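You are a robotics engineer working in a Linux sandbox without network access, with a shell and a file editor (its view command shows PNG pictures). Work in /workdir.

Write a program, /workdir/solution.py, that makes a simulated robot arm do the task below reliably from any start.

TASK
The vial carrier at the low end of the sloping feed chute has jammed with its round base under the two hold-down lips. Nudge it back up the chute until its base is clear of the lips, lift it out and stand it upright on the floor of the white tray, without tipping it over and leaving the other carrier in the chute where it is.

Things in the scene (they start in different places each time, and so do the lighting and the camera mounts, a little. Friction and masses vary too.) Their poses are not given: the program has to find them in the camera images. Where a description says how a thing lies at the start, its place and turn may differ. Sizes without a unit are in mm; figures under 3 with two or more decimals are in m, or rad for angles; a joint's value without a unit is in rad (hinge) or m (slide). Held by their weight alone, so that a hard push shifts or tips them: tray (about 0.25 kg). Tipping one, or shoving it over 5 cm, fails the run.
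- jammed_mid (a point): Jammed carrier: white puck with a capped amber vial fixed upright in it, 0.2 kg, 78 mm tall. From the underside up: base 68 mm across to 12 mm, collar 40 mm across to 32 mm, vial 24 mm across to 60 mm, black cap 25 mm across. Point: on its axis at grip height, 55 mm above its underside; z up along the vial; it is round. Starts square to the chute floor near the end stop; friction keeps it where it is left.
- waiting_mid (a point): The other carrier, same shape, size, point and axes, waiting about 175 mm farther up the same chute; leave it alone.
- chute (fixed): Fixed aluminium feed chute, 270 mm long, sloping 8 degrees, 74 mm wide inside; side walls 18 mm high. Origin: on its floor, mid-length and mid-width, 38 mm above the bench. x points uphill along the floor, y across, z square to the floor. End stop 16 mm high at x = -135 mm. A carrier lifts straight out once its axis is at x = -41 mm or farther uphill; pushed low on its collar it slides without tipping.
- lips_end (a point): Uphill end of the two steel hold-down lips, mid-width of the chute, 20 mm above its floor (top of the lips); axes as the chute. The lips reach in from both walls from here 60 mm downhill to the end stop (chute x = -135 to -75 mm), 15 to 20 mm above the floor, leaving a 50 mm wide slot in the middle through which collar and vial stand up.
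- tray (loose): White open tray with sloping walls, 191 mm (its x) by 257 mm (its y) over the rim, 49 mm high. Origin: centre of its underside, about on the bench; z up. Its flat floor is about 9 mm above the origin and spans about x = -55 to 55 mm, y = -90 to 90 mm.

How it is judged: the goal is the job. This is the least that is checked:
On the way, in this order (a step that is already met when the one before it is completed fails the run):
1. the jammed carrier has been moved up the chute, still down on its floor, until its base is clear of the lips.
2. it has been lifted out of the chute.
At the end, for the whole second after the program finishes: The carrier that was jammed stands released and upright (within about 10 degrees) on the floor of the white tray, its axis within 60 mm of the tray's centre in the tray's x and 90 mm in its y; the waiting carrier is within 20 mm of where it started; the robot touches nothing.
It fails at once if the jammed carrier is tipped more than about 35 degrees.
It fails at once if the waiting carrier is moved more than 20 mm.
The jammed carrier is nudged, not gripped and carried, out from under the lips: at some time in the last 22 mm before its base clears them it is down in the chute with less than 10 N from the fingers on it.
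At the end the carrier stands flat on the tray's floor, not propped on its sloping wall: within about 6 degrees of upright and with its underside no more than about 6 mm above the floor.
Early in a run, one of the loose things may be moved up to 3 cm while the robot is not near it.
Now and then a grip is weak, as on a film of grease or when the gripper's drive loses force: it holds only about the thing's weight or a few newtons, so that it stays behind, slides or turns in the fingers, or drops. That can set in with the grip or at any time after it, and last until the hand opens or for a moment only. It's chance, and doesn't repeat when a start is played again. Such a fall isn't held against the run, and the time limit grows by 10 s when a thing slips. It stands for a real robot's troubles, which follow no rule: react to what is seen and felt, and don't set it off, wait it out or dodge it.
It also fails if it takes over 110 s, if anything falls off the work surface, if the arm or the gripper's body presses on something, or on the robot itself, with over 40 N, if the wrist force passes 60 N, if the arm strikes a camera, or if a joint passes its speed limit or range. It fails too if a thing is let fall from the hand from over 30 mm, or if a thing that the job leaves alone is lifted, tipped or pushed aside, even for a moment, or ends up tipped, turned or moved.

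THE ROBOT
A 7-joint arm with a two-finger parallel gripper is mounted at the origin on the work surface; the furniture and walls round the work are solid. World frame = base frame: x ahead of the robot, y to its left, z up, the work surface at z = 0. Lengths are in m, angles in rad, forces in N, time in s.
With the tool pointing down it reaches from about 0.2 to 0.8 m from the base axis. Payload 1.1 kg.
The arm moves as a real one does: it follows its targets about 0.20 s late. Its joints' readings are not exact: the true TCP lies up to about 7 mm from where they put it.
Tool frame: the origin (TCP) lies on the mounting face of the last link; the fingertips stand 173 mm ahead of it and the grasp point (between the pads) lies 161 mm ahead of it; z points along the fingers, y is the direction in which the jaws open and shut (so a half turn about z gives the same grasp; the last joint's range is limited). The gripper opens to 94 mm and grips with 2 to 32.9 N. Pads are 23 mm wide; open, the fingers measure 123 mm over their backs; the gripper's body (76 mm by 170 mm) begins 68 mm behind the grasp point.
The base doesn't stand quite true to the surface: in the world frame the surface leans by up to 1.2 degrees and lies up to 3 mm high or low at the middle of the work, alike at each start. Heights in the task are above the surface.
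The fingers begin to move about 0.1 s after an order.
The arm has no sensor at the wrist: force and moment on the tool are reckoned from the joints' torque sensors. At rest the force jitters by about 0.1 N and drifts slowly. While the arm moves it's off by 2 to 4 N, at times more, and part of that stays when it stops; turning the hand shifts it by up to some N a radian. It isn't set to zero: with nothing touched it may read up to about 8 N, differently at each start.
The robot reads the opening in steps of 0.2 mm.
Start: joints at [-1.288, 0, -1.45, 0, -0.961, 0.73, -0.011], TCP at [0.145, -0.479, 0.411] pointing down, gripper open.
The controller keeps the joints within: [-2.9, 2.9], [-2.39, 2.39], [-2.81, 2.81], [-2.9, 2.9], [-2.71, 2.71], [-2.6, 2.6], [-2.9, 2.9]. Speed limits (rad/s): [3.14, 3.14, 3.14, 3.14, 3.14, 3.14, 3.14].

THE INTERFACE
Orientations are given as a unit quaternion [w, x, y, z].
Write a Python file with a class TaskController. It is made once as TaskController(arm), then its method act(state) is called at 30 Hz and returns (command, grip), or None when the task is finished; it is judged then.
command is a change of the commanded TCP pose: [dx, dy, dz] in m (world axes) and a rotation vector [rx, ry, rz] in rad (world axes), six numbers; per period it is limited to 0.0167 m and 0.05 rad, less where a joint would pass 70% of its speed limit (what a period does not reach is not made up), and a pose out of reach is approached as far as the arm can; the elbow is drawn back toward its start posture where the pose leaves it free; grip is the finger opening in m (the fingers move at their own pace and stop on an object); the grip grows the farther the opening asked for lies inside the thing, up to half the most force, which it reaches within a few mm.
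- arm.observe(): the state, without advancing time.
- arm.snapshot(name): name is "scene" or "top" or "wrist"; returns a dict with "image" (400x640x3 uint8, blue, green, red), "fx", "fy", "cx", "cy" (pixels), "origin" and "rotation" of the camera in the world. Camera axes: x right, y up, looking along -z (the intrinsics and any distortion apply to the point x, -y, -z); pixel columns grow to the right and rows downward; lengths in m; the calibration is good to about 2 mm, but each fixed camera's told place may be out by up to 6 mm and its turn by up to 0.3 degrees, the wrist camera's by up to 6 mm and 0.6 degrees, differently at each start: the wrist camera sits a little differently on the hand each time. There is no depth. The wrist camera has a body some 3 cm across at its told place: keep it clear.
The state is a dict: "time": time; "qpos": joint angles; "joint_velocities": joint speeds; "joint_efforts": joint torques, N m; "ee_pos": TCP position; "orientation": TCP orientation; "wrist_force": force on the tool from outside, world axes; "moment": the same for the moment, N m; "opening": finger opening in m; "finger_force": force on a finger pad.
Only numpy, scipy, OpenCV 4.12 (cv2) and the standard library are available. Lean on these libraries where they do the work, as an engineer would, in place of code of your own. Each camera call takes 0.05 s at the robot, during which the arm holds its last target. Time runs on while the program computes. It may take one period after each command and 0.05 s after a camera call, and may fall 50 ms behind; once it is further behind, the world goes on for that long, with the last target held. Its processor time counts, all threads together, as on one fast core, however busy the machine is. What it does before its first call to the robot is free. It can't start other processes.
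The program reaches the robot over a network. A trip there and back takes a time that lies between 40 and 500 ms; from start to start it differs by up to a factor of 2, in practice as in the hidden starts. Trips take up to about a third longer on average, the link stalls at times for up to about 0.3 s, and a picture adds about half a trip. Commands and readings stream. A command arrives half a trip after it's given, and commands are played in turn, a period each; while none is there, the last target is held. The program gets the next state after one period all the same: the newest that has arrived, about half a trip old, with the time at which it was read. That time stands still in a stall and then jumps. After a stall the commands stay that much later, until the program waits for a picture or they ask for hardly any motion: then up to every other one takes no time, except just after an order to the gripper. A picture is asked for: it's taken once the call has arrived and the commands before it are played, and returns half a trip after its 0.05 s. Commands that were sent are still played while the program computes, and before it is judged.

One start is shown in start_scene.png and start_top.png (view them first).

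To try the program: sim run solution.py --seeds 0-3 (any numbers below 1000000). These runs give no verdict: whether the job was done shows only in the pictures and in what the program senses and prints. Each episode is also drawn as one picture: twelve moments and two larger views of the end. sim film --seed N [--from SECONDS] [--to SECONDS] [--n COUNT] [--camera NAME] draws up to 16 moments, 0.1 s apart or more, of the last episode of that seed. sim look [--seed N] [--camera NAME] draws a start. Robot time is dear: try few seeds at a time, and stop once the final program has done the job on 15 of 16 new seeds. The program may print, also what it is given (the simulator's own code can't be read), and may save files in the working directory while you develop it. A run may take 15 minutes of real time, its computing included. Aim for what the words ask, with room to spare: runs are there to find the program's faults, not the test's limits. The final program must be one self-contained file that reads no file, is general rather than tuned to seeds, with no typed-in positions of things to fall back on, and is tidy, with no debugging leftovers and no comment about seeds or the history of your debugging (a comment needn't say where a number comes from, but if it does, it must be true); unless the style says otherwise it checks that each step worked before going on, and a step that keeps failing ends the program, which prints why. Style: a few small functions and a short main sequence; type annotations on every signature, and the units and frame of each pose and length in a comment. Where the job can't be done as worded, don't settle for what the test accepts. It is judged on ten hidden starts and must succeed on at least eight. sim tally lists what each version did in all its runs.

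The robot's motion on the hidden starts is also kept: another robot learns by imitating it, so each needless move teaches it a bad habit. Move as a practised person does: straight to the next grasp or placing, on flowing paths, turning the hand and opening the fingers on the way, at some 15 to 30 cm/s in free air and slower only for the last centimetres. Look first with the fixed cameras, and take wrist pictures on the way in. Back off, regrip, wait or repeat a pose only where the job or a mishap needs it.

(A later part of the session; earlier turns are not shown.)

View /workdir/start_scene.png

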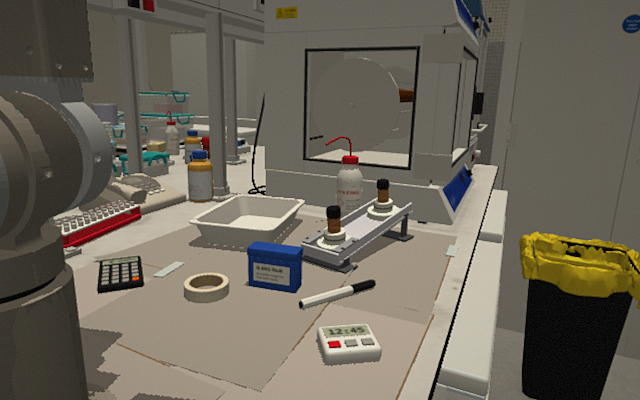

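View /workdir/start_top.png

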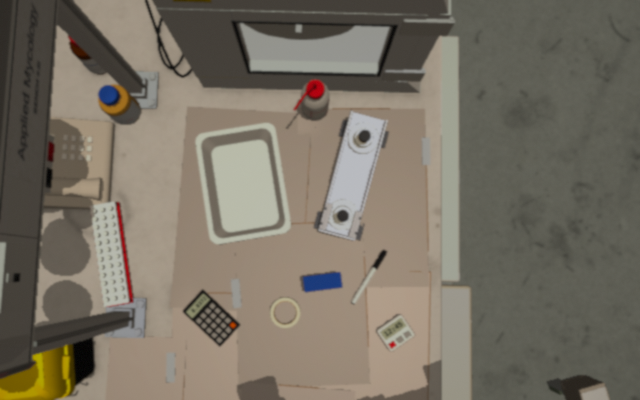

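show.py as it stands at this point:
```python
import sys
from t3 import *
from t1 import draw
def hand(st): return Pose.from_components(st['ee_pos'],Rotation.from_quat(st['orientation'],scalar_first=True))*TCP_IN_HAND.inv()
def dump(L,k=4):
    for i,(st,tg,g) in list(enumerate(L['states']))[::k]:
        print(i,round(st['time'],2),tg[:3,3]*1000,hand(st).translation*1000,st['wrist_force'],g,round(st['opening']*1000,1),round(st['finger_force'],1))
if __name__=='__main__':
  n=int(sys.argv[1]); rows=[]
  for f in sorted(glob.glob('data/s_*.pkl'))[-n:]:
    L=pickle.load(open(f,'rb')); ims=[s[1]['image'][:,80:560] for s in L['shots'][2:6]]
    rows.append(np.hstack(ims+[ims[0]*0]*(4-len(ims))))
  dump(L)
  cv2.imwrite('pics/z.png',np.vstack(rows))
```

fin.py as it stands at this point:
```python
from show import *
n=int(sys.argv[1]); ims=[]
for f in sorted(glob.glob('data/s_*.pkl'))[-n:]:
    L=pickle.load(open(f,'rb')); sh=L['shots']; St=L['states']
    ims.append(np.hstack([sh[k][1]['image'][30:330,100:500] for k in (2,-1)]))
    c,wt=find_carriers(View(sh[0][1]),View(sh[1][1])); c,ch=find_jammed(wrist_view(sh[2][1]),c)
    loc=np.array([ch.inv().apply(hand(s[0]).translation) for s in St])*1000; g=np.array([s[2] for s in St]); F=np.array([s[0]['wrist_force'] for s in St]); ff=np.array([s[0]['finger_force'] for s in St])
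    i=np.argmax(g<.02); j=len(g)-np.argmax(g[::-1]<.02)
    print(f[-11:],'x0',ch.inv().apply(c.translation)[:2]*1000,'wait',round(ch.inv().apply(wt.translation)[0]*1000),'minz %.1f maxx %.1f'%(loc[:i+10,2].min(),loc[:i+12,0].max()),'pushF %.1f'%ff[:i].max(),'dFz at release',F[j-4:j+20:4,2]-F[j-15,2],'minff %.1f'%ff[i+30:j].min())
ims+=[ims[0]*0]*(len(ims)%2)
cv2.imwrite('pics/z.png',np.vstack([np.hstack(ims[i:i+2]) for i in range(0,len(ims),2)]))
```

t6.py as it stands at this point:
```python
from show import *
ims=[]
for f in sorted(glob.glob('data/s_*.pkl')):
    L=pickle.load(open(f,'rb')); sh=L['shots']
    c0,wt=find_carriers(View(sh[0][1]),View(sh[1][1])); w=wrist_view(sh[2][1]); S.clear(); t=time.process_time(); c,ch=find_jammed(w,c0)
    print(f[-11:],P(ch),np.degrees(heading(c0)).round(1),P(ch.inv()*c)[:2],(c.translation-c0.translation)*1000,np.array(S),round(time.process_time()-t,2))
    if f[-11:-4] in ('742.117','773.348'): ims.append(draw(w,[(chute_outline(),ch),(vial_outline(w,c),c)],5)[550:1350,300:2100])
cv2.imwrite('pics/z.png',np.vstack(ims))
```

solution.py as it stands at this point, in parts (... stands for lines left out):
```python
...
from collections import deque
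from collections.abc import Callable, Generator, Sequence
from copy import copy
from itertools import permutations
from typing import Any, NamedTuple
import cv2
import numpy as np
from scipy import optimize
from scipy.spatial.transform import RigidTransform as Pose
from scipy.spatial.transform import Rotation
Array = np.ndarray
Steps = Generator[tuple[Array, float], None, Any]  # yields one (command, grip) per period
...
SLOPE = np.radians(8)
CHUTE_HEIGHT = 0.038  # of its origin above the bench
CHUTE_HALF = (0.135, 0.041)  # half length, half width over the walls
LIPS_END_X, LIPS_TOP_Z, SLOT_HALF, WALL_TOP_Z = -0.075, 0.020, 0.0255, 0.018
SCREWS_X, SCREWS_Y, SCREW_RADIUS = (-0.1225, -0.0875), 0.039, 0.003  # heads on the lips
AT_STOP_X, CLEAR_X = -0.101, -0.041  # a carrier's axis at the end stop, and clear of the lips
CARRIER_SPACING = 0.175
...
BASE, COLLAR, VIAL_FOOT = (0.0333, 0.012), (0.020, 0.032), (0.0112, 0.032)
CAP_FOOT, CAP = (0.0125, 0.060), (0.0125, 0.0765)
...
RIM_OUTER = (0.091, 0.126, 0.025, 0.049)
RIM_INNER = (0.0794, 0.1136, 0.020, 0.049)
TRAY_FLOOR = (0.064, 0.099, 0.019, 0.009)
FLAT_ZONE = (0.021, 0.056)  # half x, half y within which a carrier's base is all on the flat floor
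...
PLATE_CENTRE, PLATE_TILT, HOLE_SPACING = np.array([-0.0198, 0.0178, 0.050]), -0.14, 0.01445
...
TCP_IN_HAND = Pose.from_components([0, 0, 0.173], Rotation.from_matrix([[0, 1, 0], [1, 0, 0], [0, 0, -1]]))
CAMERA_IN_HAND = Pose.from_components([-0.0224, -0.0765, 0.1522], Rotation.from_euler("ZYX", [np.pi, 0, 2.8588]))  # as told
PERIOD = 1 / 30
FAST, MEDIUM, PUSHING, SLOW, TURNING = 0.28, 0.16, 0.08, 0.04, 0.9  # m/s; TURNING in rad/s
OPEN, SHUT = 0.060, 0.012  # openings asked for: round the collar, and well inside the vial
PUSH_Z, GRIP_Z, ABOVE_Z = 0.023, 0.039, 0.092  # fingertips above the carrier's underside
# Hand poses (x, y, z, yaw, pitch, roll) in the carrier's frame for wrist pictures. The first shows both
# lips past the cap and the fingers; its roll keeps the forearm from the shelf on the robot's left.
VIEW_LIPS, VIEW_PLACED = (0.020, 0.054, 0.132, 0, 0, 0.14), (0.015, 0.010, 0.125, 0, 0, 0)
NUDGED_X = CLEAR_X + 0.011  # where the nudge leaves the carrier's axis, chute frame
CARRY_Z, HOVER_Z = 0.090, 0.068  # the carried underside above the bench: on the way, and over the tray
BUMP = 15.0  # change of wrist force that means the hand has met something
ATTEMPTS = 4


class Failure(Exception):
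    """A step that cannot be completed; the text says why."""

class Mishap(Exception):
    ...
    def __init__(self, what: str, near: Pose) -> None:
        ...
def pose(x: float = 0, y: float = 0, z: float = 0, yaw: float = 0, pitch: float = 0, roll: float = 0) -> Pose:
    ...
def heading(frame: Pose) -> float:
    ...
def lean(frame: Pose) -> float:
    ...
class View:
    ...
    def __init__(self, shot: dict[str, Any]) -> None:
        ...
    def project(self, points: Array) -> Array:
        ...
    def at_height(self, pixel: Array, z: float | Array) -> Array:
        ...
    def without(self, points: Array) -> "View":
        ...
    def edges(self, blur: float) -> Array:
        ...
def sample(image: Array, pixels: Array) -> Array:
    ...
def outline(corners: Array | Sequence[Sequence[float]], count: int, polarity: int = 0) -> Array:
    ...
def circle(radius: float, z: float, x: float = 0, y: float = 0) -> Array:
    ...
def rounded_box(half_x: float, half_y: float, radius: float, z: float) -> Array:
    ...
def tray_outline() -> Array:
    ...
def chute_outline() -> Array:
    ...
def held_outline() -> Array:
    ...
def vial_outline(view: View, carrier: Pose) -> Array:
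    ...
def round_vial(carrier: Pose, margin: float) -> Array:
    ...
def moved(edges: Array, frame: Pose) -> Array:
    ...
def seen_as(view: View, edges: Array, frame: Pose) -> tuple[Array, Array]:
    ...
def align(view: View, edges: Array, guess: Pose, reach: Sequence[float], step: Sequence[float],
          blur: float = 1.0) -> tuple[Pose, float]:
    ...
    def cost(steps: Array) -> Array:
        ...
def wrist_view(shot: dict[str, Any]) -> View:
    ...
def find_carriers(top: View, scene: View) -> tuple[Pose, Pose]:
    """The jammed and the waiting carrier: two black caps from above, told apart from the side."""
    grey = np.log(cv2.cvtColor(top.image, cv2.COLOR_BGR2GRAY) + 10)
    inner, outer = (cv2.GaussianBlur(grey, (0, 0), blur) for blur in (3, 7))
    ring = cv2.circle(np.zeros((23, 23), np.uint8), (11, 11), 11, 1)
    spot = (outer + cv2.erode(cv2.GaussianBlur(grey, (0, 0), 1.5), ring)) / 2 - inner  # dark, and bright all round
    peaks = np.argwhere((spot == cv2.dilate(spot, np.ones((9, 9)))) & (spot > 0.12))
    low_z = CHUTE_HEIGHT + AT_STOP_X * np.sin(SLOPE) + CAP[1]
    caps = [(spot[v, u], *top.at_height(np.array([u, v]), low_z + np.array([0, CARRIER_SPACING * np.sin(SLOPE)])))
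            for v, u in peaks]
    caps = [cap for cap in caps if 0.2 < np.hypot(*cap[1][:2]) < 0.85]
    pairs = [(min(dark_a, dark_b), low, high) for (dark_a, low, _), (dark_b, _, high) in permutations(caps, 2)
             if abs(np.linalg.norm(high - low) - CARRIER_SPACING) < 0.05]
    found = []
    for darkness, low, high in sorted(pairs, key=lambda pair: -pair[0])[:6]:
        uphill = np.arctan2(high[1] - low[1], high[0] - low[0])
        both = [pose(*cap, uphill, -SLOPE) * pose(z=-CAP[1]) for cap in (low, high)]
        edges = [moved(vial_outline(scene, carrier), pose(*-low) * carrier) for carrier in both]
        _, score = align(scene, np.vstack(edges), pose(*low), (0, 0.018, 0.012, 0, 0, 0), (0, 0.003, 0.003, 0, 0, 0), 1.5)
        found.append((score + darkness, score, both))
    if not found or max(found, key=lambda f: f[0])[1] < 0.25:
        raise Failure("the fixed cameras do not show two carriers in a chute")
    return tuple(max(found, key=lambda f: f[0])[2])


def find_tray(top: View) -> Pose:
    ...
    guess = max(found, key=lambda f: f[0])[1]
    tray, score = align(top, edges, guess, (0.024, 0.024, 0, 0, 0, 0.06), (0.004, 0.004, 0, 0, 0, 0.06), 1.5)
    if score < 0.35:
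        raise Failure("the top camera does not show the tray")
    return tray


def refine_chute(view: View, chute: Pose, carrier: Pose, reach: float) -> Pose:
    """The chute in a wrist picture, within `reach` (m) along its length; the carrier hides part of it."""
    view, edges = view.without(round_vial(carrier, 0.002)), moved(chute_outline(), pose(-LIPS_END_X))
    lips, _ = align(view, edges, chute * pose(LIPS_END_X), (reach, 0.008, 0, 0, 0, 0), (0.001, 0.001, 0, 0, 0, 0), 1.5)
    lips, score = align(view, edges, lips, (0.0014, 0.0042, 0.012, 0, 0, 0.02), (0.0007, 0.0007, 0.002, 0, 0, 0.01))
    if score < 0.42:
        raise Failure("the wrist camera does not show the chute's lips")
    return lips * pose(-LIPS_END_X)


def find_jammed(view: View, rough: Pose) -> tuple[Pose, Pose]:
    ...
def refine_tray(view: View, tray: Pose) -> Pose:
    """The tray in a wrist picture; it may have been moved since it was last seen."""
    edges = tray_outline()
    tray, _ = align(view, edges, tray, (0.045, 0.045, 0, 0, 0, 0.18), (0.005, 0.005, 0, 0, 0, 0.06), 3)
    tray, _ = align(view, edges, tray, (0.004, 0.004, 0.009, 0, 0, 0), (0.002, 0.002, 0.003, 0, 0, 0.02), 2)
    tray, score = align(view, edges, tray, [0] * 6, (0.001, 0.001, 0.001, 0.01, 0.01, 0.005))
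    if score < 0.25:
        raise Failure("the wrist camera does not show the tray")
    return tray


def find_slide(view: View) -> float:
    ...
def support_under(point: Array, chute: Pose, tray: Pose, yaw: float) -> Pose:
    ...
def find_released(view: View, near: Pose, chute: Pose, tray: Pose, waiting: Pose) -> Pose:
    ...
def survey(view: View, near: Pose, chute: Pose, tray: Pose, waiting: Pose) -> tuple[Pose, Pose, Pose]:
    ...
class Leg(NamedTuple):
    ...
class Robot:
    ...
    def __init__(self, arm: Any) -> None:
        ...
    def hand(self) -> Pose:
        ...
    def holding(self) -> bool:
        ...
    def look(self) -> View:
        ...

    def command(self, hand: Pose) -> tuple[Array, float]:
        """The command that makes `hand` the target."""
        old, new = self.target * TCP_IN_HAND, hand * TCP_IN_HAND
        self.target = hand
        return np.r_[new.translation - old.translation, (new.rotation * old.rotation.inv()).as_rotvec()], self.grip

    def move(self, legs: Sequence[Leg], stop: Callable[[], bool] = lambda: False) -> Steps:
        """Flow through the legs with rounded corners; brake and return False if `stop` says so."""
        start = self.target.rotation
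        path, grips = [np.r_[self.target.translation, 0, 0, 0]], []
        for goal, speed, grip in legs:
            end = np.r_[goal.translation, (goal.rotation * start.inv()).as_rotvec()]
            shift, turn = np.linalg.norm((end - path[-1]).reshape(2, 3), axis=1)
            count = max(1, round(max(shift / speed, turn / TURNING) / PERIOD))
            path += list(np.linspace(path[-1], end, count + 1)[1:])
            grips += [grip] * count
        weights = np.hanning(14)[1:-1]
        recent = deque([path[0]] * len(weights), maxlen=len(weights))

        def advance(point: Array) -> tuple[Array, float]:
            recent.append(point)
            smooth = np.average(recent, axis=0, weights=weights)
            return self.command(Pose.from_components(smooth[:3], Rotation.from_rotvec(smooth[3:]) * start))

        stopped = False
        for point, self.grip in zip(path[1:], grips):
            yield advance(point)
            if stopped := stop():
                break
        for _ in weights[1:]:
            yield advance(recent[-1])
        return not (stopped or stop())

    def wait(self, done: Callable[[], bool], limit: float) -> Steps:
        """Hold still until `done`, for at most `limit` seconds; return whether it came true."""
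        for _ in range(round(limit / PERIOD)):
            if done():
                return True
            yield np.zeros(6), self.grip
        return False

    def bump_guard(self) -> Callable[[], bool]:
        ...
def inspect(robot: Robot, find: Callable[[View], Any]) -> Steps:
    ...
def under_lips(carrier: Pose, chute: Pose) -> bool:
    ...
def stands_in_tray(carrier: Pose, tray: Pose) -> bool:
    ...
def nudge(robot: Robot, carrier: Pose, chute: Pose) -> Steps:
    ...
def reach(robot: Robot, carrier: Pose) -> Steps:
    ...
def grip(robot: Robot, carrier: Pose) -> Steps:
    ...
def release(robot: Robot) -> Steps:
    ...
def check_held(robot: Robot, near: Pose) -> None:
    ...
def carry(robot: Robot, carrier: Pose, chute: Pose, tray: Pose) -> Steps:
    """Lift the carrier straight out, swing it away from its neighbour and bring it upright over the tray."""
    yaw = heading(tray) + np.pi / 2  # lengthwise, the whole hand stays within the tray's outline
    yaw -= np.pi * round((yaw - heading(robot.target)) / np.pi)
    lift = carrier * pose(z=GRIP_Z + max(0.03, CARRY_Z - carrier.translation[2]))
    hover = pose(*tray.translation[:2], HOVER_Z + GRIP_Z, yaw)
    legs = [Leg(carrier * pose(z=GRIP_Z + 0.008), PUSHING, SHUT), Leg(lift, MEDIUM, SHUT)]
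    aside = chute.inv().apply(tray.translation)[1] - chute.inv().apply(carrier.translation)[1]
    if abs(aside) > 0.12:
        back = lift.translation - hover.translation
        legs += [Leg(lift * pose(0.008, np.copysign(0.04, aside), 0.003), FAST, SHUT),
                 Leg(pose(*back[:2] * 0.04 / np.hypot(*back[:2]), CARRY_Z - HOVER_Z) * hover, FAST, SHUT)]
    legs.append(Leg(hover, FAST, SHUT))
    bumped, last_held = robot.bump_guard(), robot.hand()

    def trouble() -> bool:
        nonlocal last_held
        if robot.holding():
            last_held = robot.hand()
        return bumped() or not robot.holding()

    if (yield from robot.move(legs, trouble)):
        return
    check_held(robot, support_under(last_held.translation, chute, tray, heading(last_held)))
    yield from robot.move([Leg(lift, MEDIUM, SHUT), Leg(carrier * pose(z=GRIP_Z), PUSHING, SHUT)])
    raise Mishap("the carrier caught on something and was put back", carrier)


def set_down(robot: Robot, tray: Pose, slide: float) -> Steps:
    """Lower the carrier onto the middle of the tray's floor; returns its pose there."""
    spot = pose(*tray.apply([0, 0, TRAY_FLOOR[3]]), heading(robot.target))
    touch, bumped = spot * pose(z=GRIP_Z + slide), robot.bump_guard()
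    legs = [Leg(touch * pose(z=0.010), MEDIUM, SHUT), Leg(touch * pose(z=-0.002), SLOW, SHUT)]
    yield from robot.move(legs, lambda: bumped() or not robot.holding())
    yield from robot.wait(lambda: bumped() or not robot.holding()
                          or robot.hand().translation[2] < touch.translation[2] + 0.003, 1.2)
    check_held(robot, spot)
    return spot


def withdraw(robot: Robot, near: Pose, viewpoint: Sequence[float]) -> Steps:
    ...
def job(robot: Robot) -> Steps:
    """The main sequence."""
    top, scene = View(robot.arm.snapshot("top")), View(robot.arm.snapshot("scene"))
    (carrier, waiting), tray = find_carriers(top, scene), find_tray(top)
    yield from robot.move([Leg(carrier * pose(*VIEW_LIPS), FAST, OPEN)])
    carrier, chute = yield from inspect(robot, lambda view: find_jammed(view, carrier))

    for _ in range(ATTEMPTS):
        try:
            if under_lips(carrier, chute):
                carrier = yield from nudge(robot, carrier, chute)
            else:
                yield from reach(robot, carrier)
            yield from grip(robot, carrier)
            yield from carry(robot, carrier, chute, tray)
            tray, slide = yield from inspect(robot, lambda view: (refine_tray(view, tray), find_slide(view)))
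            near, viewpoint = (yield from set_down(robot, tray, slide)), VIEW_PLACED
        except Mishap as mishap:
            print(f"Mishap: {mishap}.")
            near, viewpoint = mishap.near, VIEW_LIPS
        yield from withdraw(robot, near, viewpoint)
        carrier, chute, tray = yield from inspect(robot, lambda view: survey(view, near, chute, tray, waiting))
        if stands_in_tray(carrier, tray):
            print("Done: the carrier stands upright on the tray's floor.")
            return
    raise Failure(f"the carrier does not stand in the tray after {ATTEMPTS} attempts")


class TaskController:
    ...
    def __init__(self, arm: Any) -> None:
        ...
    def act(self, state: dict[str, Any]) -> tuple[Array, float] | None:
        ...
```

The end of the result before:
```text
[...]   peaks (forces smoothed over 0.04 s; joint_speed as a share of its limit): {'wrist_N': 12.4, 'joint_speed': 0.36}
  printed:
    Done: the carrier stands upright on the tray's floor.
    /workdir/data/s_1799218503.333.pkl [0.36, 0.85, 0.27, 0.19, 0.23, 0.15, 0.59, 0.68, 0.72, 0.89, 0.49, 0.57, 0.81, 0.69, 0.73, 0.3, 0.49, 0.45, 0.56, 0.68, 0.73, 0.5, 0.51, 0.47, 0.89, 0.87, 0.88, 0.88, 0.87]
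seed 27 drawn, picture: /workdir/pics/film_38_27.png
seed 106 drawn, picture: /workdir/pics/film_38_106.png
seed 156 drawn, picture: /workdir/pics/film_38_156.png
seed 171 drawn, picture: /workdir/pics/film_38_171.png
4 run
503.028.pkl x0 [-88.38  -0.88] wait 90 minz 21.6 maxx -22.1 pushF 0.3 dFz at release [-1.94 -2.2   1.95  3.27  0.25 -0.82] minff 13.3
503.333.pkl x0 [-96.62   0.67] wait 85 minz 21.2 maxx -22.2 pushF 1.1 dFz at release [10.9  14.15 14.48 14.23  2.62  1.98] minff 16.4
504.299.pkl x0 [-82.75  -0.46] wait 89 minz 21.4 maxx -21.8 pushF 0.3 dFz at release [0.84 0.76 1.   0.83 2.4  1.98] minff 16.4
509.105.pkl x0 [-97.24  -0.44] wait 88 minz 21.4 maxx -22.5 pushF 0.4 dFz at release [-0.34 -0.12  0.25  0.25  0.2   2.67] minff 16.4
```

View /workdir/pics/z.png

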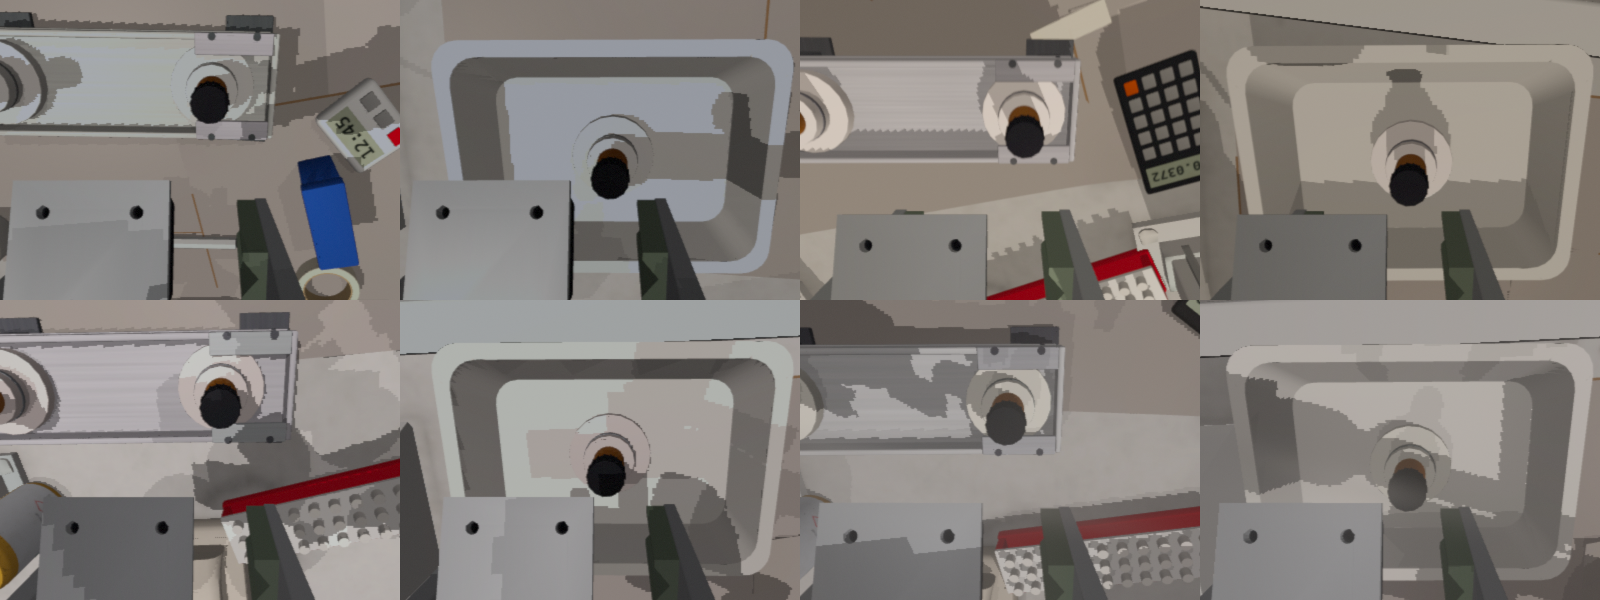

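```bash
cd /workdir; python3 - <<'E'
s=open('solution.py').read()
def rep(a,b):
    global s
    assert s.count(a)==1,a
    s=s.replace(a,b)
rep('''    spot = (outer + cv2.erode(cv2.GaussianBlur(grey, (0, 0), 1.5), ring)) / 2 - inner  # dark, and bright all round
    peaks = np.argwhere((spot == cv2.dilate(spot, np.ones((9, 9)))) & (spot > 0.12))
''','''    blob = outer - inner
    peaks = np.argwhere((blob == cv2.dilate(blob, np.ones((9, 9)))) & (blob > 0.15))
    spot = blob + cv2.erode(cv2.GaussianBlur(grey, (0, 0), 1.5), ring) - inner  # dark, and bright all round
''')
rep("for darkness, low, high in sorted(pairs, key=lambda pair: -pair[0])[:6]","for _, low, high in sorted(pairs, key=lambda pair: -pair[0])[:8]")
rep('''        found.append((score + darkness, score, both))
    if not found or max(found, key=lambda f: f[0])[1] < 0.25:
        raise Failure("the fixed cameras do not show two carriers in a chute")
    return tuple(max(found, key=lambda f: f[0])[2])
''','''        if score > 0.65:
            return both[0], both[1]
        found.append((score, *both))
    if not found or max(f[0] for f in found) < 0.45:
        raise Failure("the fixed cameras do not show two carriers in a chute")
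    return max(found, key=lambda f: f[0])[1:]
''')
rep("if score < 0.25:","if score < 0.3:")
open('solution.py','w').write(s)
E
python3 - <<'E'
from show import *
for f in sorted(glob.glob('data/[ps]_*.pkl')):
    d=pickle.load(open(f,'rb')); S.clear()
    a,b=(d['top'],d['scene']) if 'top' in d else (d['shots'][0][1],d['shots'][1][1])
    print(P(find_carriers(View(a),View(b))[0])[:4],np.array(S))
E
cat > fa.py <<'E'

_sd=set_down; _n=[0]
def set_down(robot,tray,slide):
    _n[0]+=1
    if _n[0]==1: return (yield from _sd(robot,tray*pose(0.043,0.01,0.010),slide))
    return (yield from _sd(robot,tray,slide))
_sv=survey
def survey(*a):
    r=_sv(*a); l=r[2].inv()*r[0]; print('carrier in tray frame',l.translation.round(3),round(np.degrees(lean(l)),1)); return r
E
cat > fb.py <<'E'

_c=carry; _n=[0]
def carry(robot,carrier,chute,tray):
    _n[0]+=1
    if _n[0]==1:
        p=pose(.55,.13,chute.translation[2]-.038,heading(chute))
        yield from robot.move([Leg(carrier*pose(z=.1),MEDIUM,SHUT),Leg(p*pose(z=.13),FAST,SHUT),Leg(p*pose(z=GRIP_Z+.002),PUSHING,SHUT)])
        yield from robot.wait(lambda:False,.5)
        raise Mishap('test',p*pose(.02,.04))
    return (yield from _c(robot,carrier,chute,tray))
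E
cat solution.py fa.py wrap_tail.py > deva.py; cat solution.py fb.py wrap_tail.py > devb.py; sim run deva.py --seeds 28; sim run devb.py --seeds 27
python3 - <<'E'
from show import *
rows=[]
for f in sorted(glob.glob('data/s_*.pkl'))[-2:]:
    L=pickle.load(open(f,'rb')); ims=[s[1]['image'][:,80:560] for s in L['shots'][3:7]]
    rows.append(np.hstack(ims+[ims[0]*0]*(4-len(ims))))
cv2.imwrite('pics/z.png',np.vstack(rows))
E
```

View /workdir/pics/z.png

```text
[513.96  59.61  24.69  18.19] [0.32 0.8 ]
[ 482.22 -137.4    24.69  -20.21] [0.27 0.76]
[469.61  64.43  24.69   3.24] [0.32 0.79]
[ 554.5  -168.1    24.69  -16.56] [0.33 0.83]
[490.82 -50.25  24.69 -16.96] [0.26 0.79]
[498.42 111.84  24.69  -9.01] [0.31 0.78]
[478.02 194.92  24.69  -7.48] [0.35 0.81]
[517.62 156.06  24.69 -10.94] [0.35 0.76]
[479.59 157.6   24.69  11.36] [0.36 0.73]
[ 520.59 -153.83   24.69   10.92] [0.36 0.79]
[ 543.82 -155.59   24.69  -14.46] [0.33 0.82]
[ 516.58 -116.23   24.69  -18.16] [0.31 0.8 ]
[506.74 140.62  24.69 -13.4 ] [0.29 0.74]
[448.29 152.26  24.69  -9.95] [0.27 0.78]
[ 482.22 -137.4    24.69  -20.21] [0.27 0.76]
[ 554.5  -168.1    24.69  -16.56] [0.33 0.83]
[513.96  59.61  24.69  18.19] [0.32 0.8 ]
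[ 495.34 -111.79   24.69  -16.9 ] [0.33 0.79]
[495.59 -93.1   24.69 -15.89] [0.29 0.83]
[505.97  96.7   24.69   5.52] [0.35 0.77]
[434.91 116.59  24.69   0.16] [0.29 0.82]
[472.93 117.88  24.69  -0.13] [0.27 0.8 ]
[ 418.11 -185.71   24.69   -5.76] [0.2  0.81]
[ 443.51 -174.78   24.69    8.3 ] [0.21 0.79]
[521.44 296.61  24.69  -6.42] [0.32 0.79]
[521.44 296.61  24.69  -6.42] [0.32 0.79]
[ 531.62 -168.57   24.69  -18.67] [0.21 0.73]
[ 471.92 -144.04   24.69   -9.32] [0.32 0.84]
[434.91 116.59  24.69   0.16] [0.29 0.82]
[ 460.95 -164.26   24.69   -9.18] [0.14 0.16 0.28 0.81]
[395.39 189.75  24.69 -17.14] [0.34 0.82]
[521.44 296.61  24.69  -6.42] [0.32 0.79]
[516.41 267.58  24.69  -2.18] [0.28 0.8 ]
seed 28: ran (20.87 s, 0.78 s of it while the program computed)
  peaks (forces smoothed over 0.04 s; joint_speed as a share of its limit): {'wrist_N': 7.34, 'joint_speed': 0.26}
  printed:
    carrier in tray frame [0.024 0.01  0.009] 1.3
    carrier in tray frame [-0.001 -0.     0.009] 1.5
    Done: the carrier stands upright on the tray's floor.
    /workdir/data/s_1799218611.687.pkl [0.21, 0.73, 0.82, 0.74, 0.77, 0.85, 0.52, 0.55, 0.84, 0.77, 0.79, 0.53, 0.54, 0.5, 0.46, 0.75, 0.75, 0.62, 0.62, 0.59, 0.86, 0.85, 0.87, 0.87, 0.87, 0.75, 0.78, 0.54, 0.53, 0.48, 0.46, 0.77, 0.79, 0.59, 0.58, 0.53, 0.89, 0.87, 0.88, 0.88, 0.88]
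seed 28 drawn, picture: /workdir/pics/film_39_28.png
1 run
seed 27: ran (16.52 s, 0.68 s of it while the program computed)
  peaks (forces smoothed over 0.04 s; joint_speed as a share of its limit): {'wrist_N': 1.58, 'joint_speed': 0.29}
  printed:
    Mishap: test.
    Looking again: the wrist camera does not show the carrier standing where it was let go.
    Looking again: the wrist camera does not show the carrier standing where it was let go.
    Stopped: the wrist camera does not show the carrier standing where it was let go.
    /workdir/data/s_1799218668.743.pkl [0.32, 0.79, 0.79, 0.7, 0.71, 0.88, 0.43, 0.51, 0.85, 0.69, 0.7, 0.41, 0.37, 0.38, 0.38, 0.38, 0.68, 0.7, 0.39, 0.36, 0.37, 0.37, 0.4, 0.69, 0.71, 0.45, 0.38, 0.42, 0.5, 0.44]
seed 27 drawn, picture: /workdir/pics/film_40_27.png
1 run
```

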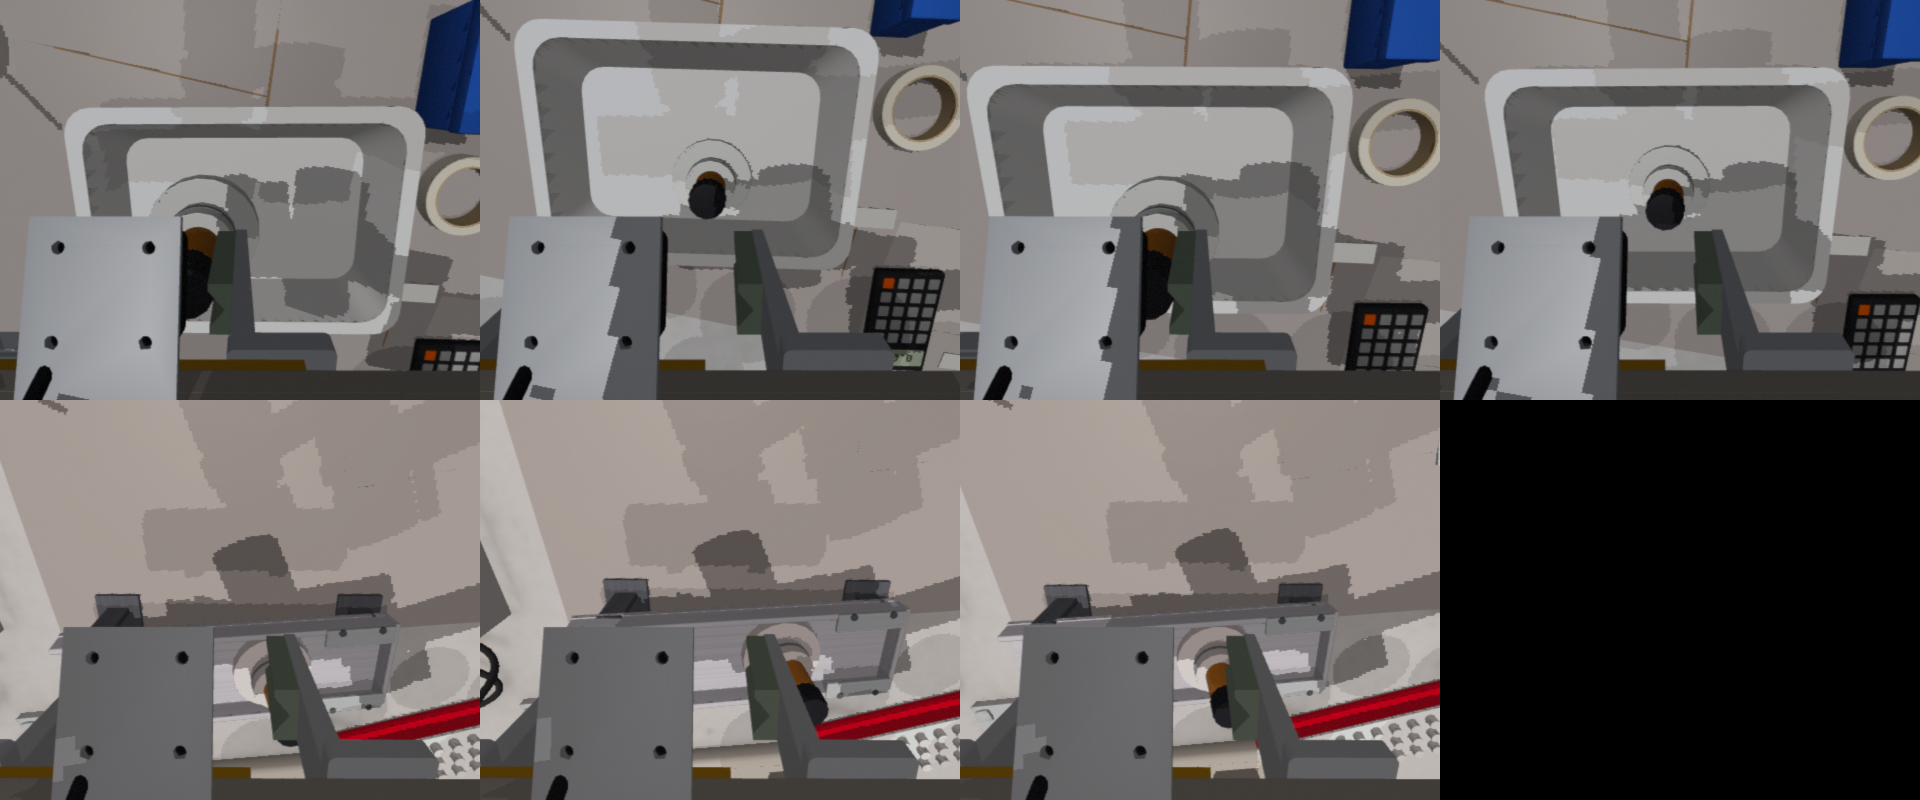

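```bash
cd /workdir; python3 - <<'E'
s=open('solution.py').read()
def rep(a,b):
    global s
    assert s.count(a)==1,a
    s=s.replace(a,b)
rep('''CARRY_Z, HOVER_Z = 0.090, 0.068  # the carried underside above the bench: on the way, and over the tray
''','''CARRY_Z = 0.090  # world height of the carried underside on the way; it clears the rim even after a slide
HOVER_Z = 0.038  # the same for the picture in the tray; from here a slipping carrier stays between the fingers
''')
rep('''def refine_chute(''','''def follow_tray(top: View, tray: Pose, offset: Array) -> Pose:
    """The tray in a later top picture, or as before if the arm hides it.

    `offset` is the top camera's error, as the world shift (x, y) that makes it agree with the wrist camera.
    """
    top.camera = pose(*offset) * top.told
    seen, score = align(top, tray_outline(), tray, (0.044, 0.044, 0, 0, 0, 0.12), (0.004, 0.004, 0, 0, 0, 0.06), 1.5)
    return seen if score > 0.35 else tray


def refine_chute(''')
rep('''    hover = pose(*tray.translation[:2], HOVER_Z + GRIP_Z, yaw)
''','')
a=s.index("        back = lift.translation"); b=s.index("    bumped, last_held")
s=s[:a]+'''        legs.append(Leg(lift * pose(0.008, np.copysign(0.04, aside), 0.003), FAST, SHUT))
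    legs += [Leg(pose(*tray.translation[:2], z + GRIP_Z, yaw), speed, SHUT)
             for z, speed in ((CARRY_Z - 0.01, FAST), (HOVER_Z, MEDIUM))]
'''+s[b:]
rep("bring it upright over the tray","bring it upright into the tray")
rep('''    legs = [Leg(touch * pose(z=0.010), MEDIUM, SHUT), Leg(touch * pose(z=-0.002), SLOW, SHUT)]
''','''    gap = robot.target.translation[2] - touch.translation[2]
    legs = [Leg(touch * pose(z=np.clip(gap, 0, 0.008)), PUSHING, SHUT), Leg(touch * pose(z=-0.002), SLOW, SHUT)]
''')
rep('''    (carrier, waiting), tray = find_carriers(top, scene), find_tray(top)
    yield from robot.move([Leg(carrier * pose(*VIEW_LIPS), FAST, OPEN)])
    carrier, chute = yield from inspect(robot, lambda view: find_jammed(view, carrier))
''','''    (rough, waiting), tray = find_carriers(top, scene), find_tray(top)
    yield from robot.move([Leg(rough * pose(*VIEW_LIPS), FAST, OPEN)])
    carrier, chute = yield from inspect(robot, lambda view: find_jammed(view, rough))
    offset = np.clip(carrier.translation - rough.translation, -0.015, 0.015)[:2]  # the top camera's error
''')
rep('''            yield from grip(robot, carrier)
''','''            yield robot.set_grip(SHUT)
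            tray = follow_tray(View(robot.arm.snapshot("top")), tray, offset)  # while the fingers close
            yield from grip(robot, carrier)
''')
rep('''    def move(self''','''    def set_grip(self, opening: float) -> tuple[Array, float]:
        """The command that holds the hand still and asks for a finger opening."""
        self.grip = opening
        return np.zeros(6), opening

    def move(self''')
rep("            yield np.zeros(6), self.grip\n","            yield self.set_grip(self.grip)\n")
open('solution.py','w').write(s)
E
cat solution.py wrap_tail.py > dev.py; sim run dev.py --seeds 12,4,30,31; python3 fin.py 4
cat > t9.py <<'E'
from show import *
rows=[]
for f in sorted(glob.glob('data/s_*.pkl'))[-int(sys.argv[1]):]:
    L=pickle.load(open(f,'rb')); sh=L['shots']; top=View(sh[0][1]); r,_=find_carriers(top,View(sh[1][1])); t0=find_tray(top); c,ch=find_jammed(wrist_view(sh[2][1]),r)
    t1=follow_tray(View(sh[3][1]),t0,(c.translation-r.translation)[:2]); s1=S[-1]; w=wrist_view(sh[4][1]); t2=refine_tray(w,t1); t3=refine_tray(wrist_view(sh[-1][1]),t2)
    H=w.told*CAMERA_IN_HAND.inv(); h,s=al(w,held_outline(),H*pose(z=-.055),(0,.008,.022,0,0,0),(.001,.001,.002,0,0,0))
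    print(P(t0)[:2],P(t1)[:2],round(s1,2),P(t2)[:3],P(t3)[:3],'tips',round(t2.inv().apply(H.translation)[2]*1e3-9),'held',P(H.inv()*h)[:3],round(s,2))
    rows.append(np.hstack([sh[3][1]['image'],draw(w,[(tray_outline(),t2)],1)]))
cv2.imwrite('pics/z.png',np.vstack(rows))
E
python3 t9.py 4
```

View /workdir/pics/z.png

```text
seed 12: ran (14.22 s, 0.51 s of it while the program computed)
  peaks (forces smoothed over 0.04 s; joint_speed as a share of its limit): {'wrist_N': 3.43, 'joint_speed': 0.29}
  printed:
    Done: the carrier stands upright on the tray's floor.
    /workdir/data/s_1799218788.781.pkl [0.29, 0.74, 0.81, 0.72, 0.76, 0.91, 0.54, 0.59, 0.84, 0.81, 0.74, 0.77, 0.44, 0.53, 0.47, 0.45, 0.74, 0.77, 0.61, 0.6, 0.54, 0.91, 0.87, 0.9, 0.89, 0.89]
seed 4: ran (15.04 s, 0.57 s of it while the program computed)
  peaks (forces smoothed over 0.04 s; joint_speed as a share of its limit): {'wrist_N': 3.84, 'joint_speed': 0.28}
  printed:
    Done: the carrier stands upright on the tray's floor.
    /workdir/data/s_1799218791.689.pkl [0.26, 0.79, 0.83, 0.8, 0.81, 0.89, 0.49, 0.52, 0.85, 0.81, 0.78, 0.8, 0.51, 0.51, 0.46, 0.4, 0.79, 0.8, 0.58, 0.57, 0.52, 0.89, 0.86, 0.88, 0.88, 0.88]
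seed 30: ran (14.55 s, 0.6 s of it while the program computed)
  peaks (forces smoothed over 0.04 s; joint_speed as a share of its limit): {'wrist_N': 34.23, 'joint_speed': 0.21}
  printed:
    Done: the carrier stands upright on the tray's floor.
    /workdir/data/s_1799218794.651.pkl [0.33, 0.82, 0.73, 0.77, 0.79, 0.79, 0.43, 0.47, 0.75, 0.73, 0.77, 0.79, 0.52, 0.51, 0.44, 0.59, 0.77, 0.8, 0.58, 0.58, 0.52, 0.88, 0.86, 0.89, 0.88, 0.88]
seed 31: ran (15.27 s, 0.56 s of it while the program computed)
  peaks (forces smoothed over 0.04 s; joint_speed as a share of its limit): {'wrist_N': 3.99, 'joint_speed': 0.3}
  printed:
    Done: the carrier stands upright on the tray's floor.
    /workdir/data/s_1799218789.874.pkl [0.33, 0.75, 0.78, 0.8, 0.82, 0.86, 0.51, 0.58, 0.82, 0.8, 0.8, 0.82, 0.35, 0.47, 0.41, 0.27, 0.81, 0.82, 0.51, 0.5, 0.46, 0.75, 0.73, 0.77, 0.78, 0.78]
seed 4 drawn, picture: /workdir/pics/film_44_4.png
seed 12 drawn, picture: /workdir/pics/film_44_12.png
seed 30 drawn, picture: /workdir/pics/film_44_30.png
seed 31 drawn, picture: /workdir/pics/film_44_31.png
4 run
788.781.pkl x0 [-84.49  -1.48] wait 80 minz 21.4 maxx -21.9 pushF 0.5 dFz at release [1.06 0.07 4.6  3.04 2.21 2.55] minff 16.4
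789.874.pkl x0 [-93.    -0.54] wait 96 minz 21.5 maxx -22.0 pushF 0.3 dFz at release [0.14 0.24 7.6  7.36 6.3  2.18] minff 16.4
791.689.pkl x0 [-89.16   0.15] wait 79 minz 21.5 maxx -24.2 pushF 0.4 dFz at release [-0.58 -0.45  5.06  4.19  4.92  2.36] minff 16.4
794.651.pkl x0 [-88.35   0.14] wait 86 minz 21.5 maxx -22.3 pushF 0.5 dFz at release [-1.12 17.56 22.56 33.17 34.28  2.88] minff 15.8
[579.74 -87.04] [565.09 -85.8 ] 0.81 [563.34 -85.23  -3.71] [563.51 -85.56  -3.66] tips 87 held [  0.25   2.8  -42.85] 0.45
[ 642.14 -204.81] [ 616.57 -204.1 ] 0.8 [ 612.77 -202.4    -5.86] [ 613.09 -203.05   -6.  ] tips 87 held [ -0.65   7.03 -62.05] 0.27
[605.94 140.41] [626.32 126.57] 0.81 [626.04 125.7   -1.02] [626.24 125.25  -0.93] tips 84 held [ -0.93   2.95 -42.1 ] 0.4
[582.16 140.88] [600.86 148.55] 0.73 [602.85 150.47  -1.65] [605.42 149.97  -0.01] tips 81 held [ -0.03  -0.22 -42.84] 0.59
```

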